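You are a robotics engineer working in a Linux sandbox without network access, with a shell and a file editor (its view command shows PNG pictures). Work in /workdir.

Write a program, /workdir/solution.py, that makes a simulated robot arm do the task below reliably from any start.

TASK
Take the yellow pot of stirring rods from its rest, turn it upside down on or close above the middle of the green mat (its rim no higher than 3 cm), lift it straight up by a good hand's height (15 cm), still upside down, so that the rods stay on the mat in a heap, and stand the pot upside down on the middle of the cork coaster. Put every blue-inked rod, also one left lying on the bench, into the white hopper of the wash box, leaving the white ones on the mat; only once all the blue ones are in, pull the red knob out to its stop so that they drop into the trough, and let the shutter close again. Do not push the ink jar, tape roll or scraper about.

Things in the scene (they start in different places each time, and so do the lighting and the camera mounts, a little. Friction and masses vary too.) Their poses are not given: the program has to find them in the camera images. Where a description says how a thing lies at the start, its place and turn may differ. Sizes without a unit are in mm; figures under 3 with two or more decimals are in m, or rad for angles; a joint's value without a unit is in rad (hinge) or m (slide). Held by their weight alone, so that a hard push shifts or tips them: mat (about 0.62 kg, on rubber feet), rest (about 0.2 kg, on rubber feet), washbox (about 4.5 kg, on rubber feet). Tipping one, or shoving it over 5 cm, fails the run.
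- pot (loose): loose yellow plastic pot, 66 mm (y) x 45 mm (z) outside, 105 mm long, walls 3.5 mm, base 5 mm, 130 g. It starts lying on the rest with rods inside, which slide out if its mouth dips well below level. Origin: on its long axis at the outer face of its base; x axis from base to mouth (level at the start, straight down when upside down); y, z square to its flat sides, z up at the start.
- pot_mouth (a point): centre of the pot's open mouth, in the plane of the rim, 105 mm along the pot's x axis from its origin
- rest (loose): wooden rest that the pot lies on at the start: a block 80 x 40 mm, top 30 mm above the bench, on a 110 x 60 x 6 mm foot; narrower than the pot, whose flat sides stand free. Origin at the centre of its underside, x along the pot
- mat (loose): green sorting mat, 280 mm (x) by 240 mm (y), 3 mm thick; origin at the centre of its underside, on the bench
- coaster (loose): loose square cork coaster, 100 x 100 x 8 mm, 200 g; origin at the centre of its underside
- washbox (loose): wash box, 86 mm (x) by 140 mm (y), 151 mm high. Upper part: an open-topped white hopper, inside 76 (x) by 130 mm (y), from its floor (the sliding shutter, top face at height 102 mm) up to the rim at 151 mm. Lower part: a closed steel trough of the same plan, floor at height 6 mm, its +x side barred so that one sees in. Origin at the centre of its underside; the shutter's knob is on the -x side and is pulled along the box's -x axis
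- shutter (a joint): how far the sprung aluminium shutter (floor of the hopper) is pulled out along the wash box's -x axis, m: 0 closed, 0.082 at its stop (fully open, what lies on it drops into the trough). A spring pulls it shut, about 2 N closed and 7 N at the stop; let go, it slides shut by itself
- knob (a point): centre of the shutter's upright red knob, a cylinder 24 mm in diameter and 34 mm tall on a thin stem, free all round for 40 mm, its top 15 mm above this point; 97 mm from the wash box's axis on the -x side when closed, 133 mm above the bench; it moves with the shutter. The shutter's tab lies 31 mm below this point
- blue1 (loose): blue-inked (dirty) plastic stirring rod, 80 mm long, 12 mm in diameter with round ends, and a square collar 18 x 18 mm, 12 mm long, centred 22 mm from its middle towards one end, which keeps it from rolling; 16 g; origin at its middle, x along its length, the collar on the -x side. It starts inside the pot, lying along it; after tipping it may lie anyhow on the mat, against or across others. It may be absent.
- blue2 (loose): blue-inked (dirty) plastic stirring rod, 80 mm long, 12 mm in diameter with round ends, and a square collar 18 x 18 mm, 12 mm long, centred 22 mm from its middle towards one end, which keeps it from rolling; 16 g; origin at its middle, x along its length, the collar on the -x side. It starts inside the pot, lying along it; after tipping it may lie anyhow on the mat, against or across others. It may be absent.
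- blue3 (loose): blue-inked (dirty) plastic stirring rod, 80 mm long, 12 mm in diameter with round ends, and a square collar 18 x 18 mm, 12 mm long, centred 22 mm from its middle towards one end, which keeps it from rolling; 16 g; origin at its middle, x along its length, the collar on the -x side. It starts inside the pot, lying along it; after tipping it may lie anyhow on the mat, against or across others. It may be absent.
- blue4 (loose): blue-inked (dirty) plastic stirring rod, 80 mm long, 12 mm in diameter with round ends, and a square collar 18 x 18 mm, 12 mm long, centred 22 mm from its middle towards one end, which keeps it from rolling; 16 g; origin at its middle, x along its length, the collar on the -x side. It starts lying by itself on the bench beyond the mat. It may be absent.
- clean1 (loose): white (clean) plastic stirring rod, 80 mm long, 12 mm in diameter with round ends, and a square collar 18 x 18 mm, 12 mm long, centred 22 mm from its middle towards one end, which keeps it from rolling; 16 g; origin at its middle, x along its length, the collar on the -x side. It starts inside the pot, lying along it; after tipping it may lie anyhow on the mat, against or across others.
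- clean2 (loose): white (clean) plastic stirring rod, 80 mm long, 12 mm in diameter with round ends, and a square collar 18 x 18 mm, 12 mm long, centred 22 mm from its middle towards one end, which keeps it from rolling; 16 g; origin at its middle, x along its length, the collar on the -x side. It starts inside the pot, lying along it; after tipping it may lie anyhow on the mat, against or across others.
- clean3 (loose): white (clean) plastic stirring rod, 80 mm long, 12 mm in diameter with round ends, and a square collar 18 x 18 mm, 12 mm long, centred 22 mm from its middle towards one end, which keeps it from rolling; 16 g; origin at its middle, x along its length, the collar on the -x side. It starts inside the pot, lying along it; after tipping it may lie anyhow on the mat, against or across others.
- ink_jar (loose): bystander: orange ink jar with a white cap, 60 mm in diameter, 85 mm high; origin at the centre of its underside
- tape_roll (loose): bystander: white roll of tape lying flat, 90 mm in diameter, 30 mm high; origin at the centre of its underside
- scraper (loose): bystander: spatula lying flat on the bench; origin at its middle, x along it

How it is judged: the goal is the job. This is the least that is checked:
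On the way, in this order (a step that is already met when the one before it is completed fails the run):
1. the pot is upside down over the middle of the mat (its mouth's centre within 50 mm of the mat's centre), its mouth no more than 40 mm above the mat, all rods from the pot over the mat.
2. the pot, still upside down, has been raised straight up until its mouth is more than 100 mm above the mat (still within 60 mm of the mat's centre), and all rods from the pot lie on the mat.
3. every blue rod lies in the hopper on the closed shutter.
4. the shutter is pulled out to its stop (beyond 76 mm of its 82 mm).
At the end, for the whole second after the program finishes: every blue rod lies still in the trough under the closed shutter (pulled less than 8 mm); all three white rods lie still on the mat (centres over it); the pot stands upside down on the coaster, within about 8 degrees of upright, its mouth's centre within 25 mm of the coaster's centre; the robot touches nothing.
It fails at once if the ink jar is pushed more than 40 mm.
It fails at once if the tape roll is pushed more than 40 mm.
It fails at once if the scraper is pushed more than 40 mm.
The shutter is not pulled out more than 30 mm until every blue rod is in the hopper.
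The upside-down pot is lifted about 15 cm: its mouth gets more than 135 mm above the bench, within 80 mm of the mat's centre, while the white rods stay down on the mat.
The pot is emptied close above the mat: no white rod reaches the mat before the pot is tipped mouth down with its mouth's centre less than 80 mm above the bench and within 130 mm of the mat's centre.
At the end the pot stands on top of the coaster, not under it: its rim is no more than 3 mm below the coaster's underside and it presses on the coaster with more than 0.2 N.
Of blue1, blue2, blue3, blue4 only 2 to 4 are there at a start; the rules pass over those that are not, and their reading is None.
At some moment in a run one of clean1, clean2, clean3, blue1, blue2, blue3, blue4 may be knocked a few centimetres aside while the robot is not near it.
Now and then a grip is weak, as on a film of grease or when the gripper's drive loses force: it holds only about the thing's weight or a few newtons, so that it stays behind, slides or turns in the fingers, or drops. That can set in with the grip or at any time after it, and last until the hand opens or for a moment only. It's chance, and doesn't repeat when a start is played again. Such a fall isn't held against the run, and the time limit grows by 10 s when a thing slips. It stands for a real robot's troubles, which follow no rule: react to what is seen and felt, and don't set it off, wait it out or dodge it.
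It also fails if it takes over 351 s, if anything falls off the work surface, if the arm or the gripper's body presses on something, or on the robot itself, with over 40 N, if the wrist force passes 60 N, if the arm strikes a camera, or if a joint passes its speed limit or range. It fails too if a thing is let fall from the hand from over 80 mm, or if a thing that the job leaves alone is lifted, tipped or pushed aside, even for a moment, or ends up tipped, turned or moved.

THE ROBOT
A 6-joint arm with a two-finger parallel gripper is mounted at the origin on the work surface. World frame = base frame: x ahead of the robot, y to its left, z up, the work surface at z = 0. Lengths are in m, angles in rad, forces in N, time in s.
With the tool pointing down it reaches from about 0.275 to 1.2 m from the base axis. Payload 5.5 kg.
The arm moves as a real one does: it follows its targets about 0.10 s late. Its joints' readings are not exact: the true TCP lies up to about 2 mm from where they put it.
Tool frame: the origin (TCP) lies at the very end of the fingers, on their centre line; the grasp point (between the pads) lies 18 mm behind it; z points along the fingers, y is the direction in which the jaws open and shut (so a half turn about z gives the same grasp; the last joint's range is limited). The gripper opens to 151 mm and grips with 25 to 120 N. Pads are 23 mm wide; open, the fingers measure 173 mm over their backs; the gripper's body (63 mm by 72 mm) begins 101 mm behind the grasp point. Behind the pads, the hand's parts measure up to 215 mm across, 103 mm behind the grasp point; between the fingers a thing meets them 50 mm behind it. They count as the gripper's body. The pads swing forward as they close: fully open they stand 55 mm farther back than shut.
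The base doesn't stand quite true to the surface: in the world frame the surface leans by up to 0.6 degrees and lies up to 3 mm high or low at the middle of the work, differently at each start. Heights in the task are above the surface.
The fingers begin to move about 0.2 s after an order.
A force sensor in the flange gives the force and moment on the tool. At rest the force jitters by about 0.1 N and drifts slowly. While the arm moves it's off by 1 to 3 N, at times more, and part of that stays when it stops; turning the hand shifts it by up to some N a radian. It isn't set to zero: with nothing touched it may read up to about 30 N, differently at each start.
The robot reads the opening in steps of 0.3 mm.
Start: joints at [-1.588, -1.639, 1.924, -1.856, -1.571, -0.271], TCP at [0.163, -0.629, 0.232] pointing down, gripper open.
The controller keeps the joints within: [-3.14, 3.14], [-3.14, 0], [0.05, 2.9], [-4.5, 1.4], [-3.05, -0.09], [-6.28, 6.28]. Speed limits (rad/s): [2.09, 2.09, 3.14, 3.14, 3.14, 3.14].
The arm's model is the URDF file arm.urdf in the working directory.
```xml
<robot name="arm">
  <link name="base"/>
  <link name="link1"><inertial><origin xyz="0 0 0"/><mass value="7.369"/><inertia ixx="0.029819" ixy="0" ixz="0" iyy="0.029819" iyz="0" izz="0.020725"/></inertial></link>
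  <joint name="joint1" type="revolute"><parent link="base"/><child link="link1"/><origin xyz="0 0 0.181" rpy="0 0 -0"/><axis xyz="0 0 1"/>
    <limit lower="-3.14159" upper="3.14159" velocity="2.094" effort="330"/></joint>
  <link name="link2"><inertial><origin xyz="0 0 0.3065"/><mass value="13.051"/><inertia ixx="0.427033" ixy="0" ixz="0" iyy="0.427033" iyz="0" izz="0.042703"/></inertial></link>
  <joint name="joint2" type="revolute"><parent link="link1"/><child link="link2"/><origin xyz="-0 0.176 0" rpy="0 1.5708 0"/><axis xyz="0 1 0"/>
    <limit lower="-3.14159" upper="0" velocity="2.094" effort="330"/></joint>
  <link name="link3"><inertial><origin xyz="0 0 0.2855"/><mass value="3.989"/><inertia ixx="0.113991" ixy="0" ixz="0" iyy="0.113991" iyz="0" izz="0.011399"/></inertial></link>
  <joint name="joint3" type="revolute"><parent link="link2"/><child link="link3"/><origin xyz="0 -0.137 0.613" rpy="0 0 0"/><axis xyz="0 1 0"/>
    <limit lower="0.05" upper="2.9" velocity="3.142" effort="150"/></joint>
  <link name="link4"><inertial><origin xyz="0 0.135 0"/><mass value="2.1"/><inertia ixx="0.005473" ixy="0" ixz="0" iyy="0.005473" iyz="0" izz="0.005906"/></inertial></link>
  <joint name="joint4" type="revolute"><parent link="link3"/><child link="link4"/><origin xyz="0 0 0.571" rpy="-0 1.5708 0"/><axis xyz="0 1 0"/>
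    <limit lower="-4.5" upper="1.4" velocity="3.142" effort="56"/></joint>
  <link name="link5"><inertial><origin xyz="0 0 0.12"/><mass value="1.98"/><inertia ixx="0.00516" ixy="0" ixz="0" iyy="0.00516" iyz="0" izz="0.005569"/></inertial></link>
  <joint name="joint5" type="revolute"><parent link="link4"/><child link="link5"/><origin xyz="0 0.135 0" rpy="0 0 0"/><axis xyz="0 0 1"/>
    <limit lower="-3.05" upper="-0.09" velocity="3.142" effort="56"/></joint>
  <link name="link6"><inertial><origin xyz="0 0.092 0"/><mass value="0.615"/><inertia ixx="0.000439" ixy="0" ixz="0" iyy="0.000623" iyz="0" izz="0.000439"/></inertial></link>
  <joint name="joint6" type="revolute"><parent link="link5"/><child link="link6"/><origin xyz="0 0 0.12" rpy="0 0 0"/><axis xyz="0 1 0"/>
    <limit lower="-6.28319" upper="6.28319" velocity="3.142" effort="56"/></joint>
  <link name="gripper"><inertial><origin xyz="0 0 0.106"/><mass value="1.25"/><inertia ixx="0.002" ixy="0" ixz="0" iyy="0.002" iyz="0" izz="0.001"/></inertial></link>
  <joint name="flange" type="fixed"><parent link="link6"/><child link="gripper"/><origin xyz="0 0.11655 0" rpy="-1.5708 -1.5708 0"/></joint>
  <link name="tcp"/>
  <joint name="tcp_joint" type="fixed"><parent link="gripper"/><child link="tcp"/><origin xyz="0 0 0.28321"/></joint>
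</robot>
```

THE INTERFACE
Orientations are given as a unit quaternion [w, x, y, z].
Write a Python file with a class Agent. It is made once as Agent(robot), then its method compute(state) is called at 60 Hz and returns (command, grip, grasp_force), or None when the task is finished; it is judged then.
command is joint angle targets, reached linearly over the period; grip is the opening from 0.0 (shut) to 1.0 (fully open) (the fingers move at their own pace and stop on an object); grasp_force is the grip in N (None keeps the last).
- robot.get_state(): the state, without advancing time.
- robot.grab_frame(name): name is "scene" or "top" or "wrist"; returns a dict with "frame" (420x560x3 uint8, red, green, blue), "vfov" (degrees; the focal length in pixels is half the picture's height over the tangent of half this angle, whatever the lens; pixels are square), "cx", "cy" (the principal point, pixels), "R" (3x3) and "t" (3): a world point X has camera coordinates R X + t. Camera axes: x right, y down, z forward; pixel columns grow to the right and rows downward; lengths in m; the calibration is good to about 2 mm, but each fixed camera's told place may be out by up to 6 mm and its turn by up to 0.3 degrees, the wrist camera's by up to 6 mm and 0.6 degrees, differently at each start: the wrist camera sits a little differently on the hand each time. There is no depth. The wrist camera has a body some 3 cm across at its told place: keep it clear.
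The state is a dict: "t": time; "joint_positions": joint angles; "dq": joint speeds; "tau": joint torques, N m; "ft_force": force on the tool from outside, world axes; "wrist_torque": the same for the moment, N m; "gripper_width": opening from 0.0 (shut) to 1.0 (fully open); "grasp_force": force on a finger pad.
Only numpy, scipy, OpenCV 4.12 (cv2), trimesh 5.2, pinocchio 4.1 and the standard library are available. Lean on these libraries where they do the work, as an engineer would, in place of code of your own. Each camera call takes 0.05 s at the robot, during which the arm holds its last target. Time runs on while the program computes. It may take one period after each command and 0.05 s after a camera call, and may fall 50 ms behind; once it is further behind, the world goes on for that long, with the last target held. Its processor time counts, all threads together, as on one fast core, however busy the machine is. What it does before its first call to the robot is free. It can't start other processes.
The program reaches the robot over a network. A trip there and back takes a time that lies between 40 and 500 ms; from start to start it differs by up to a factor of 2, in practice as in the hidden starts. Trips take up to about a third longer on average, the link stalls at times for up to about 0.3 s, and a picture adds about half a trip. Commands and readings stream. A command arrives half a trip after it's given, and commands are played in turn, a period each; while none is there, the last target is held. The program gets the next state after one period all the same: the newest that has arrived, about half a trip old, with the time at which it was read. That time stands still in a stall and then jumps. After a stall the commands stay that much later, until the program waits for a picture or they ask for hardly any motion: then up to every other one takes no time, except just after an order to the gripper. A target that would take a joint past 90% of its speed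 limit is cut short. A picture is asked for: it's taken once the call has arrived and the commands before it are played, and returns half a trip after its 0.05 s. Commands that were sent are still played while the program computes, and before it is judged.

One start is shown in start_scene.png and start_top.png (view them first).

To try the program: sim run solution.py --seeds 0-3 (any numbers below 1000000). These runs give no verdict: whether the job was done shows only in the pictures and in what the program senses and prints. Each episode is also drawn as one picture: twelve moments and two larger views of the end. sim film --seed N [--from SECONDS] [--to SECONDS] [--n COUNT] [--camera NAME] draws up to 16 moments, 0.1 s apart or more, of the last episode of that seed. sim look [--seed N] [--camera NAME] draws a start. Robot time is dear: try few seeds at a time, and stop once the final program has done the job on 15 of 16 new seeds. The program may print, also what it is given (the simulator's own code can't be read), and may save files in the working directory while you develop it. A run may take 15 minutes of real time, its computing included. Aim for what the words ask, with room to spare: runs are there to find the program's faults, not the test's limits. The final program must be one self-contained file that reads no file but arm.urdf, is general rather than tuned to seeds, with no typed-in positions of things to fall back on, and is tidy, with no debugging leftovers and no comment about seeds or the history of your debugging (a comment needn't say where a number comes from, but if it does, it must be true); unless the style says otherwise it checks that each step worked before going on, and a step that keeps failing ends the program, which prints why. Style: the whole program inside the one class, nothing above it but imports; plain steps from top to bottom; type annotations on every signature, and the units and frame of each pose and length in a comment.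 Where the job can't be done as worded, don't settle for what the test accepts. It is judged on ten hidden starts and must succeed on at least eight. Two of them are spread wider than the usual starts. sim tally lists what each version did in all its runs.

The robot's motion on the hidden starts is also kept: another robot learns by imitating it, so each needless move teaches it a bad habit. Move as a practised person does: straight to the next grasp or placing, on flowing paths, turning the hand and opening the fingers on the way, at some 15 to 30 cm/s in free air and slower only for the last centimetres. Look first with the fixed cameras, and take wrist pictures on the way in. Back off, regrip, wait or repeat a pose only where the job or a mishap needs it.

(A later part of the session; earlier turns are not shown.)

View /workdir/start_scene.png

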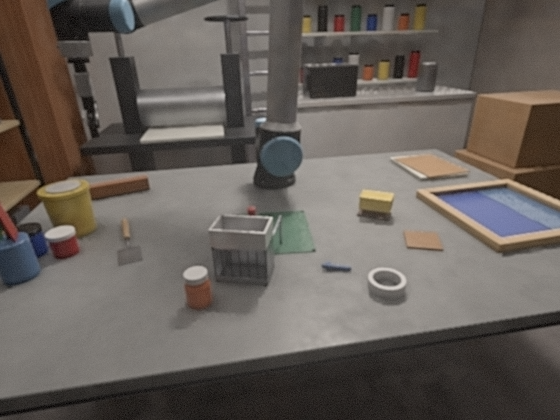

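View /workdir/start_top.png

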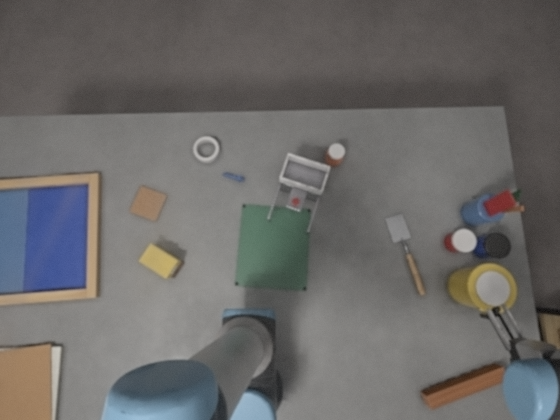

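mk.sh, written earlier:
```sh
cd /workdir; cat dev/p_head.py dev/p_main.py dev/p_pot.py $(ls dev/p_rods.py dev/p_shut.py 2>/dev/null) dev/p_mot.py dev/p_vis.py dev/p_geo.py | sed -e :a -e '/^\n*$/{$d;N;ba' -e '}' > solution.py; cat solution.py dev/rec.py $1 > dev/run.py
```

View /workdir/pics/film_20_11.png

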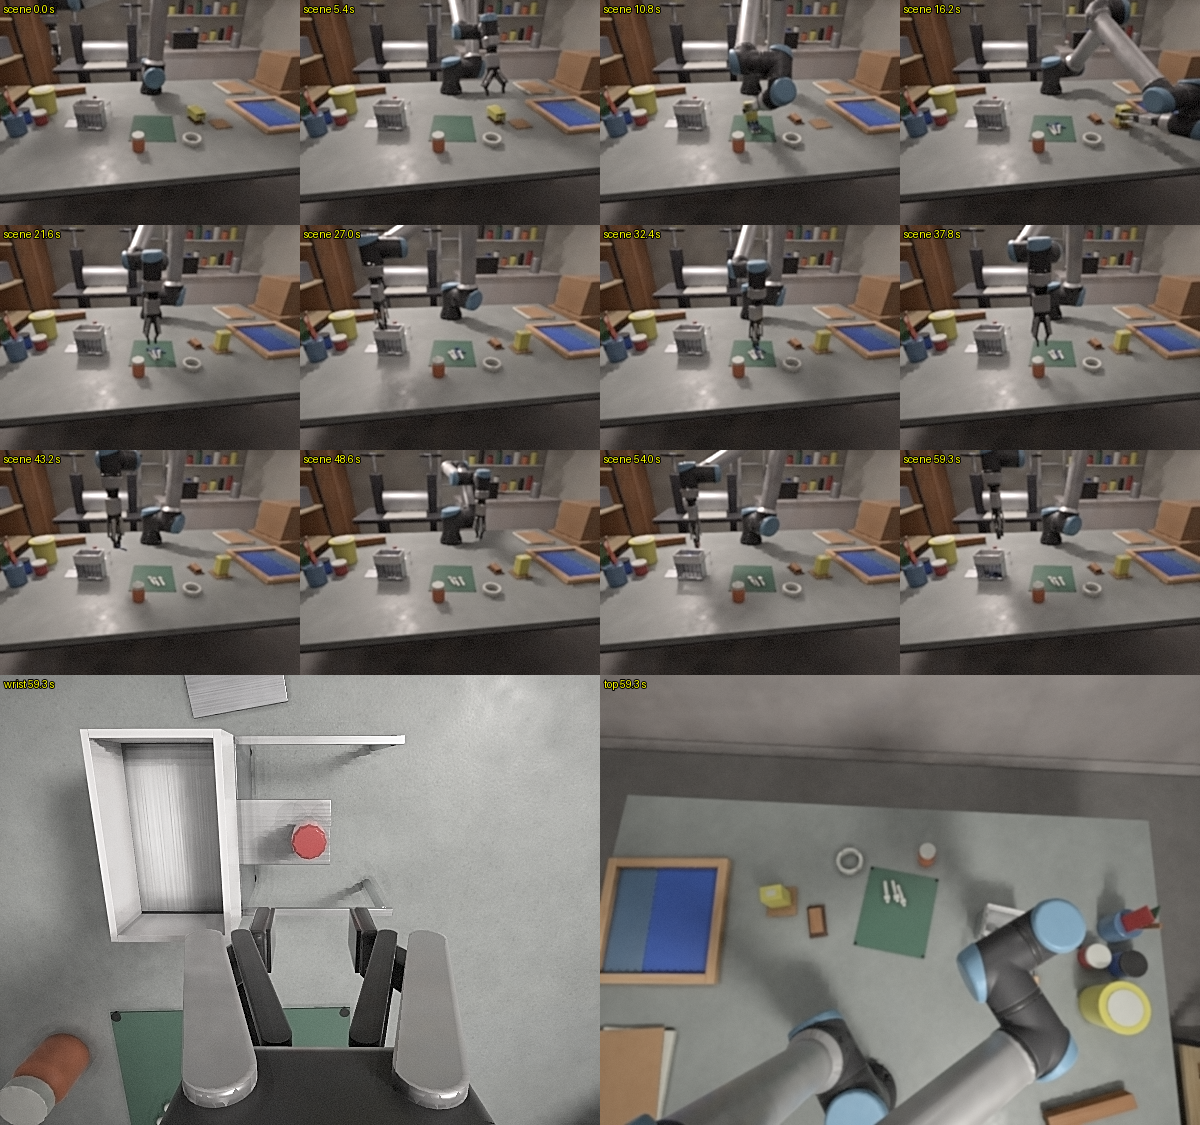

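```bash
cd /workdir && cat dev/p_rods.py dev/p_shut.py
```

```bash
cd /workdir && cat dev/p_rodsee.py dev/p_mot.py
```

```bash
cd /workdir && cat dev/p_vis.py dev/p_geo.py; cat dev/rec.py dev/mk.sh dev/k.py; sed -n 150,175p dev/p_main.py
```

```text
    # ------------------------------------------------------------------ the rods

    def put_blue_rods_in_hopper(self) -> Step:
        """Visit every site with rods, until neither the hand's nor the top camera sees a blue one."""
        for _ in range(self.MOST_ROD_VISITS):
            if not self.rod_sites:
                self.rod_sites = [site for site in self.blue_patches(self.look("top"))
                                  if not self.is_among(site, self.empty_sites)]
            if not self.rod_sites:
                self.require(self.in_hopper > 0, "no blue rod was found")
                return
            site = self.rod_sites.pop(0)
            rods = yield from self.inspect(site)
            wanted = [rod for rod in rods if rod.colour == "blue" or self.is_off_mat(rod)]
            if not wanted:
                self.empty_sites.append(site)
                continue
            grasp = self.plan_grasp(wanted, rods)
            if grasp is None:
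                yield from self.loosen(wanted[0], rods)
                self.rod_sites.insert(0, self.site(wanted[0].ends.mean(0), site.yaw, True))
                continue
            self.remember([rod for rod in wanted if rod is not grasp.rod], rods, grasp)
            try:
                yield from self.pick_up(grasp)
                if grasp.rod.colour == "blue":
                    yield from self.drop_in_hopper(grasp)
                else:
                    yield from self.lay_on_mat(grasp, rods)
            except self.Slip:
                print(f"{self.state['t']:.1f} s: the {grasp.rod.colour} rod is not held; looking for it.")
                yield from self.open_fingers(grasp.opening)
                self.note_lost_rod(grasp, site.crowded)
        raise self.Failure("the blue rods keep getting away")

    def note_lost_rod(self, grasp: SimpleNamespace, crowded: bool) -> None:
        """Plan to look for a rod below where it was lost; over the hopper it may have fallen in."""
        middle = grasp.rod.ends.mean(0)
        self.failed_grasps.append(grasp.pose)
        self.empty_sites = []
        self.way_out = [(np.r_[self.pose[:2], max(self.pose[2], grasp.above + 0.015), self.pose[3:]], 0.15)]
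        below = self.apply(np.linalg.inv(self.places["box"]), self.lost_at) * [1, 1, 0]
        self.in_hopper += int(self.box_distance(below, self.HOPPER) < 0.02)
        self.rod_sites.insert(0, self.site(self.lost_at + middle - grasp.pose[:3], self.pose[3], crowded))

    @staticmethod
    def is_among(site: SimpleNamespace, sites: Sequence[SimpleNamespace], within: float = 0.04) -> bool:
        """Whether a site is `within` some distance (m) of one of `sites`."""
        return any(np.linalg.norm(site.place - other.place) < within for other in sites)

    def is_off_mat(self, rod: SimpleNamespace) -> bool:
        """Whether a clearly seen rod has its middle on the mat's very edge or just beyond it."""
        return rod.score > 0.9 and -0.06 < self.inside_mat(self.rod_points(rod.ends, np.zeros(1))[0]) < 0.006

    def gap_between(self, rod: SimpleNamespace, others: Sequence[SimpleNamespace]) -> float:
        """The least level distance (m) between a rod's axis and the axes of the other rods."""
        return min((cdist(self.rod_balls(rod.ends)[0][:, :2], self.rod_balls(other.ends)[0][:, :2]).min()
                    for other in others if other is not rod), default=np.inf)

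    def remember(self, left: Sequence[SimpleNamespace], rods: Sequence[SimpleNamespace],
                 grasp: SimpleNamespace) -> None:
        """Note where the rods that are `left` lie, in place of older notes of the same rods."""
        staying = [rod for rod in rods if rod is not grasp.rod]
        sites = [self.site(rod.ends.mean(0), self.yaw_of(rod.ends[1] - rod.ends[0]),
                           self.gap_between(rod, staying) < 0.035) for rod in left]
        seen = sites + [self.site(grasp.rod.ends.mean(0), 0.0, False)]
        self.rod_sites = sites + [old for old in self.rod_sites if not self.is_among(old, seen, 0.06)]

    def viewing_pose(self, place: np.ndarray, yaw: float, aside: float, height: float) -> np.ndarray:
        """A hand pose from which the wrist camera sees a place: `aside` of it, `height` or more (m) up."""
        pose = np.r_[place + 0.055 * self.heading(yaw) + aside * self.heading(yaw + np.pi / 2), yaw, 0.0]
        pose = self.shifted(pose, height)
        while self.clearance(pose, self.ROD_OPENING) < 0.018:
            pose = self.shifted(pose, 0.015)
        return pose

    def inspect(self, site: SimpleNamespace) -> Step:
        """Come in over a site and give the rods there, seen from two places if they are crowded."""
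        yaw, place = self.nearest_angle(site.yaw, self.pose[3], np.pi), site.place
        side = 1 if (self.pose[:3] - place) @ self.heading(yaw + np.pi / 2) > 0 else -1
        beside, views = self.viewing_pose(place, yaw, side * 0.1, 0.11), []
        if site.crowded:
            yield from self.travel(beside, self.ROD_OPENING)
            views.append((yield from self.glance()))
            pixels = np.argwhere(self.tint(views[0], self.BLUE)[::3, ::3] > 0.25)[:, ::-1] * 3
            blue = self.unproject(views[0], pixels, 0.015)[:, :2]
            blue = blue[np.linalg.norm(blue - place[:2], axis=1) < 0.1]
            along = np.median((blue - place[:2]) @ self.heading(yaw)[:2]) if len(blue) else 0.0
            place = place + along * self.heading(yaw)
        yield from self.travel(self.viewing_pose(place, yaw, 0.0, 0.07), self.ROD_OPENING)
        views.append((yield from self.glance()))
        self.sight_mat_dots(views[-1])
        views[0].camera = views[0].told @ self.camera_error["wrist"]
        rods = self.find_rods(views, place)
        if not site.crowded and any(self.gap_between(rod, rods) < 0.025 for rod in rods if rod.colour == "blue"):
            yield from self.travel(beside, self.ROD_OPENING)
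            rods = self.find_rods([(yield from self.glance()), *views], place)
        return rods

    def grasps_on(self, rod: SimpleNamespace, rods: Sequence[SimpleNamespace]) -> list[SimpleNamespace]:
        """The ways to grip a rod from above without gripping another, each with a cost.

        The fingers come straight down where there is room beside the rod. Otherwise they come
        down beyond one of its ends and slide along it, pushing its neighbours away.
        """
        def lowest_tip(place: np.ndarray, yaw: float, half_span: float, margin: float) -> float:
            local = np.abs((centres - place)[:, :2] @ [[np.cos(yaw), -np.sin(yaw)], [np.sin(yaw), np.cos(yaw)]])
            apart = np.linalg.norm(np.maximum(local - [0.0115, half_span], 0), axis=1)
            under = apart < radii + margin
            tops = centres[under, 2] + np.sqrt((radii[under] + margin) ** 2 - apart[under] ** 2)
            return np.max(tops, initial=rod.floor + 0.0025)

        def add(cost: float, place: np.ndarray, yaw: float, tip: float, width: float, play: float,
                margin: float, entry: np.ndarray | None = None) -> None:
            yaw = self.nearest_angle(yaw, self.pose[3], np.pi)
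            cost += 3 * sum(np.linalg.norm((pose[:3] - place)[:2]) < 0.006 for pose in self.failed_grasps)
            grasps.append(SimpleNamespace(
                rod=rod, cost=cost + 0.5 * abs(yaw - self.pose[3]) + 4 * covered, width=width,
                opening=width + play, pose=np.r_[place[:2], tip - self.setback(width), yaw, 0.0],
                margin=min(margin, play / 2), entry=entry, above=above))

        balls = [self.rod_balls(other.ends) for other in rods if other is not rod]
        centres = np.vstack([self.clutter] + [centres for centres, _ in balls])
        radii = np.concatenate([np.full(len(self.clutter), 0.005)] + [radii for _, radii in balls])
        axis = self.rod_balls(rod.ends)[0]
        apart = cdist(centres[:, :2], axis[:, :2])
        covered = np.any((apart < 0.008) & (centres[:, 2:] > axis[:, 2] + 0.005))
        above = np.max((centres[:, 2] + radii)[apart.min(1) < 0.06], initial=axis[:, 2].max() + 0.01)
        along_rod, grasps = self.yaw_of(rod.ends[1] - rod.ends[0]), []
        collar = 0.018 if rod.ends[0, 2] < rod.floor + 0.0105 else 0.022  # it may lie on an edge
        for along in (-0.041, -0.033, -0.026, -0.019, -0.012, -0.002, 0.005, 0.013, 0.021, 0.029, 0.036):
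            place = self.rod_points(rod.ends, np.array([along]))[0]
            width = collar if -0.04 < along < -0.004 else 0.012
            for turn, play, margin in product((0.0, 0.25, -0.25), (0.012, 0.007, 0.004), (0.004, 0.0015)):
                play += 0.027 * abs(turn)
                tip = lowest_tip(place, along_rod + turn, (width + play) / 2 + 0.011, margin)
                tip = max(tip, place[2] - 0.012)
                if tip < place[2] - 0.0028:
                    cost = 50 * abs(along + 0.002) + 4 * abs(turn) + 200 * max(tip - place[2] + 0.005, 0)
                    cost += 0.006 / min(margin, play / 2 - 0.0135 * abs(turn))
                    add(cost, place, along_rod + turn, tip, width, play, margin)
        place = self.rod_points(rod.ends, np.zeros(1))[0]
        tip = lowest_tip(place, along_rod + np.pi / 2, 0.057, 0.002)
        if tip < rod.ends[:, 2].min() - 0.003 and np.ptp(rod.ends[:, 2]) < 0.008:
            add(8.0, place, along_rod + np.pi / 2, tip, 0.08, 0.012, 0.004)
        for (along, width), beyond in product(((-0.028, collar), (0.024, 0.012)), (0.057, 0.068, 0.08)):
            place, entry = self.rod_points(rod.ends, np.array([along, np.sign(along) * beyond]))
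            tip = max(place[2] - 0.006, lowest_tip(entry, along_rod, width / 2 + 0.014, 0.003))
            if lowest_tip(place, along_rod, 0.0, 0.0) <= tip < place[2] - 0.0028:
                add(8.0 + 20 * along + 40 * beyond, place, along_rod, tip, width, 0.006, 0.003, entry)
        return grasps

    def plan_grasp(self, wanted: Sequence[SimpleNamespace], rods: Sequence[SimpleNamespace]) -> SimpleNamespace | None:
        """The cheapest grasp on one of the wanted rods for which the hand has room."""
        grasps = [grasp for rod in wanted for grasp in self.grasps_on(rod, rods)]
        best, lowest = None, np.inf
        for index in np.argsort([grasp.cost for grasp in grasps]):
            grasp = grasps[index]
            if grasp.cost >= lowest:
                break
            entry = grasp.pose if grasp.entry is None else np.r_[grasp.entry[:2], grasp.pose[2:]]
            poses = (grasp.pose, entry, self.shifted(entry, 0.03))
            gap = min(self.clearance(pose, grasp.opening) for pose in poses)
            cost = grasp.cost + 1000 * max(0.012 - gap, 0)
            if gap > 0.002 and cost < lowest and self.reach(poses):
                best, lowest = grasp, cost
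        return best

    def loosen(self, rod: SimpleNamespace, rods: Sequence[SimpleNamespace]) -> Step:
        """Push a rod that cannot be gripped, and what lies in the way, with the shut fingers."""
        centres = np.vstack([self.rod_balls(other.ends)[0] for other in rods])
        inward = (self.places["mat"][:3, 3] - rod.ends.mean(0)) * [1, 1, 0]
        pushes, costs = [], []
        for end, yaw, run_up in product(rod.ends, np.radians(np.arange(0, 360, 20)), (0.03, 0.05, 0.07)):
            way = self.heading(yaw)
            hand_yaw = self.nearest_angle(yaw, self.pose[3], np.pi / 2)
            start, stop = (np.r_[(end + far * way)[:2], rod.floor + 0.005, hand_yaw, 0.0] for far in (-run_up, 0.01))
            if (cdist([start[:2]], centres[:, :2]).min() > 0.027
                    and min(self.clearance(pose, 0.0) for pose in (start, stop, self.shifted(start, 0.05))) > 0.004
                    and self.distance_to_things(end + 0.045 * way) > 0.01):
                pushes.append((start, stop))
                costs.append(run_up - 0.3 * inward @ way + 0.03 * abs(way @ (rod.ends[1] - rod.ends[0])) / 0.056)
        self.require(pushes, "a rod lies where the fingers cannot get at it")
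        start, stop = pushes[int(np.argmin(costs))]
        yield from self.travel(self.shifted(start, 0.045), 0.0, [(start, 0.08)])
        yield from self.creep(stop, np.linalg.norm(stop - start) / 0.03, (start - stop)[:3] / np.linalg.norm(stop - start), 5.0)
        self.way_out = [(self.shifted(self.pose, 0.05), 0.15)]

    def pick_up(self, grasp: SimpleNamespace) -> Step:
        """Bring the fingers round a rod and grip it; raise Slip if they do not get just that rod."""
        self.grip, self.lost_at = grasp.opening, grasp.pose[:3]
        down = grasp.pose if grasp.entry is None else np.r_[grasp.entry[:2], grasp.pose[2:]]
        over = np.r_[down[:2], grasp.above + 0.004, down[3:]]
        legs = [*self.route(self.pose, self.shifted(over, 0.012), grasp.opening, 0.008), (over, 0.1)]
        alone = grasp.margin >= 0.003 and down[2] < grasp.rod.floor + 0.004
        if alone:
            yield from self.move([*legs, (down, 0.06)], 0.3)
        else:
            feel = self.shifted(down, 0.005) if grasp.margin >= 0.003 else over
            yield from self.move([*legs, (feel, 0.06)], 0.3)
            if (yield from self.creep(down, (feel - down)[2] / 0.015, self.UP, 3.0)):
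                if self.pose[2] > down[2] + 0.004:
                    raise self.Slip
        if grasp.entry is not None:
            yield from self.move([(np.r_[grasp.pose[:2], self.pose[2:]], 0.04)], 0.2)
        # Wide jaws swing forward as they close, so they must not close far on nothing.
        width = yield from self.close_fingers(25.0, 0.066 if grasp.width > 0.03 else 0.0)
        if not max(0.006, grasp.width - 0.012 - 0.005 * (grasp.width < 0.03)) < width < max(0.022, grasp.width + 0.005) or self.state["grasp_force"] < 10:
            raise self.Slip
        self.held_width = width
        self.rod_in_hand = self.apply(np.linalg.inv(self.hand_placement(self.pose)), grasp.rod.ends)
        self.load = self.rod_balls(self.rod_in_hand)[0]

    def measure_rod_in_hand(self, view: SimpleNamespace) -> None:
        """If the blue rod has swung down between the pads, count that as part of the load too."""
        pads = np.array([0.0, 0.0, self.load[np.abs(self.load[:, 0]).argmin(), 2]])
        swings = np.radians(np.arange(0, 91, 10)) * -np.sign(self.load[:, 0].mean())
        rods = np.array([self.apply(self.placement(pads, [0, swing, 0]), self.rod_in_hand - pads)
                         for swing in swings])
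        view.layers = np.dstack([view.rgb, self.rod_colours(view)["blue"]])
        scores = self.rod_match(view, self.apply(view.tool, rods)) - 0.25 * np.abs(swings)
        self.load = np.vstack([self.load, self.rod_balls(rods[scores.argmax()])[0]])

    def rod_pose(self, place: np.ndarray, yaw: float) -> np.ndarray:
        """The hand pose at `yaw` that holds the rod's middle over `place` and nothing lower than it."""
        lowest = max(self.load[:, 2].max() + 0.007, -self.setback(self.held_width))
        return self.hand_pose(np.r_[self.load[:, :2].mean(0), lowest], place, yaw, 0.0)

    def hopper_pose(self, height: float) -> np.ndarray:
        """The hand pose that holds the rod along the hopper, `height` (m) above the bench."""
        across = abs(np.diff(self.rod_in_hand[:, 1])[0]) > 0.04
        yaw = self.nearest_angle(self.yaw_of(self.places["box"][:3, 0 if across else 1]), self.pose[3], np.pi)
        aside = 0.007 * (-1) ** self.in_hopper
        return self.rod_pose(self.apply(self.places["box"], np.array([aside, 0.0, height])), yaw)

    def drop_in_hopper(self, grasp: SimpleNamespace) -> Step:
        """Lift the rod clear of the heap, carry it over the hopper and let it go inside."""
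        lifted = self.shifted(self.pose, grasp.above - grasp.rod.floor + 0.015)
        over = self.hopper_pose(self.HOPPER[1, 2] + 0.03)
        yield from self.move([(lifted, 0.12), *self.route(lifted, over, self.held_width)])
        view = yield from self.glance()
        if self.in_hopper == 0:
            self.measure_wash_box(view)
        self.measure_rod_in_hand(view)
        height = self.SHUTTER_TOP + (0.018, 0.03, 0.045)[min(self.in_hopper, 2)]
        yield from self.move([(self.hopper_pose(height), 0.15)], 0.3)
        self.in_hopper += 1
        yield from self.open_fingers(self.held_width + 0.01)
        self.way_out = [(np.r_[self.pose[:2], over[2], self.pose[3:]], 0.2)]

    def lay_on_mat(self, grasp: SimpleNamespace, rods: Sequence[SimpleNamespace]) -> Step:
        """Put a white rod down on the nearest free part of the mat."""
        grid = np.dstack(np.meshgrid(*[np.linspace(-0.07, 0.07, 8)] * 2, [self.MAT[1, 2] + 0.004]))
        places = self.apply(self.places["mat"], grid.reshape(-1, 3))
        others = [self.rod_balls(rod.ends)[0] for rod in rods if rod is not grasp.rod]
        poses, costs = [self.rod_pose(place, self.pose[3]) for place in places], []
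        for pose in poses:
            rod = self.apply(self.hand_placement(pose), self.load)
            room = min([cdist(rod, other).min() for other in others] + [0.045])
            room = min(room, self.clearance(pose, grasp.opening) + 0.02)
            costs.append(np.linalg.norm((pose - self.pose)[:2]) - 20 * room)
        down = poses[int(np.argmin(costs))]
        lifted, over = self.shifted(self.pose, 0.045), self.shifted(down, 0.045)
        yield from self.move([(lifted, 0.12), *self.route(lifted, over, self.held_width), (down, 0.08)])
        yield from self.open_fingers(self.held_width + 0.01)
        self.way_out = [(over, 0.2)]

    # ------------------------------------------------------------------ the wash box

    def measure_wash_box(self, view: SimpleNamespace) -> None:
        """Place the wash box from a wrist view of its knob and of the hopper's rim."""
        knob = np.vstack([self.KNOB + self.circle(0.012, height) for height in (-0.019, 0.015)])
        box, share = self.fit(view, self.tint(view, self.RED), knob, self.places["box"],
                              [0.008, 0.008, 1e-4, 1e-4, 1e-4, 1e-4], 20)
        self.require(share > 0.3, "the wrist camera does not see the knob")
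        at_knob = box @ self.placement(self.KNOB)
        loop = np.array([[1, 1], [1, -1], [-1, -1], [-1, 1]])
        rim = np.vstack([loop * self.HOPPER[1, :2], loop[::-1] * (self.HOPPER[1, :2] - 0.005)])
        rim = np.c_[rim, np.full(8, self.HOPPER[1, 2])] - self.KNOB
        edges = np.c_[np.arange(8), [1, 2, 3, 0, 5, 6, 7, 4]]
        at_knob, share = self.fit(view, self.whiteness(view), rim, at_knob,
                                  [3e-4, 3e-4, 3e-4, 1e-4, 1e-4, 0.03], 6, edges)
        self.places["box"] = at_knob @ self.placement(-self.KNOB) if share > 0.3 else box

    def knob_pose(self, pulled: float) -> np.ndarray:
        """The hand pose with the jaws fore and aft of the knob, the shutter `pulled` out (m)."""
        yaw = self.nearest_angle(self.yaw_of(self.places["box"][:3, 1]), self.pose[3], np.pi)
        knob = self.apply(self.places["box"], self.KNOB - [pulled, 0, 0])
        return self.hand_pose(np.array([0, 0, -0.013]), knob, yaw, 0.0)

    def blue_in_hopper(self, view: SimpleNamespace) -> bool:
        """Whether a wrist view shows a blue rod on the shutter."""
        grid = np.dstack(np.meshgrid(np.linspace(-0.034, 0.034, 20), np.linspace(-0.06, 0.06, 35),
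                                     [self.SHUTTER_TOP + 0.008]))
        pixels = self.project(view, self.apply(self.places["box"], grid))
        return np.mean(self.sample(self.rod_colours(view)["blue"], pixels) > 0.5) > 0.015

    def work_shutter(self) -> Step:
        """Pull the knob to its stop, lead it back, and see that the hopper is empty."""
        outward, slack = -self.places["box"][:3, 0], 0.002  # m: never press the shut shutter in
        for _ in range(self.MOST_TRIES):
            over = self.shifted(self.knob_pose(slack), 0.045)
            yield from self.travel(over, 0.042, [(self.knob_pose(slack), 0.12)])
            width = yield from self.close_fingers(30.0)
            at_stop = False
            if abs(width - 0.023) < 0.005:
                yield from self.move([(self.knob_pose(self.SHUTTER_TRAVEL - 0.0015), 0.12)])
                at_stop = yield from self.creep(self.knob_pose(self.SHUTTER_TRAVEL + 0.0085), 2.2, -outward, 2.0)
                yield from self.wait(0.3)
                at_stop = at_stop and abs(self.opening() - width) < 0.003
                yield from self.move([(self.knob_pose(3 * slack), 0.12)])
            yield from self.open_fingers(0.042)
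            ahead = np.r_[0.04 * self.heading(over[3]), 0.0, 0.0]
            yield from self.move([(self.shifted(self.pose, 0.045), 0.2), (self.shifted(over + ahead, 0.03), 0.2)])
            view = yield from self.glance()
            before = self.apply(self.places["box"], self.KNOB)
            self.measure_wash_box(view)
            shut = np.linalg.norm(self.apply(self.places["box"], self.KNOB) - before) < 0.006
            if at_stop and shut and not self.blue_in_hopper(view):
                return
            print(f"{self.state['t']:.1f} s: the hopper is not seen empty and shut; pulling again.")
        raise self.Failure("the shutter does not empty the hopper")
```

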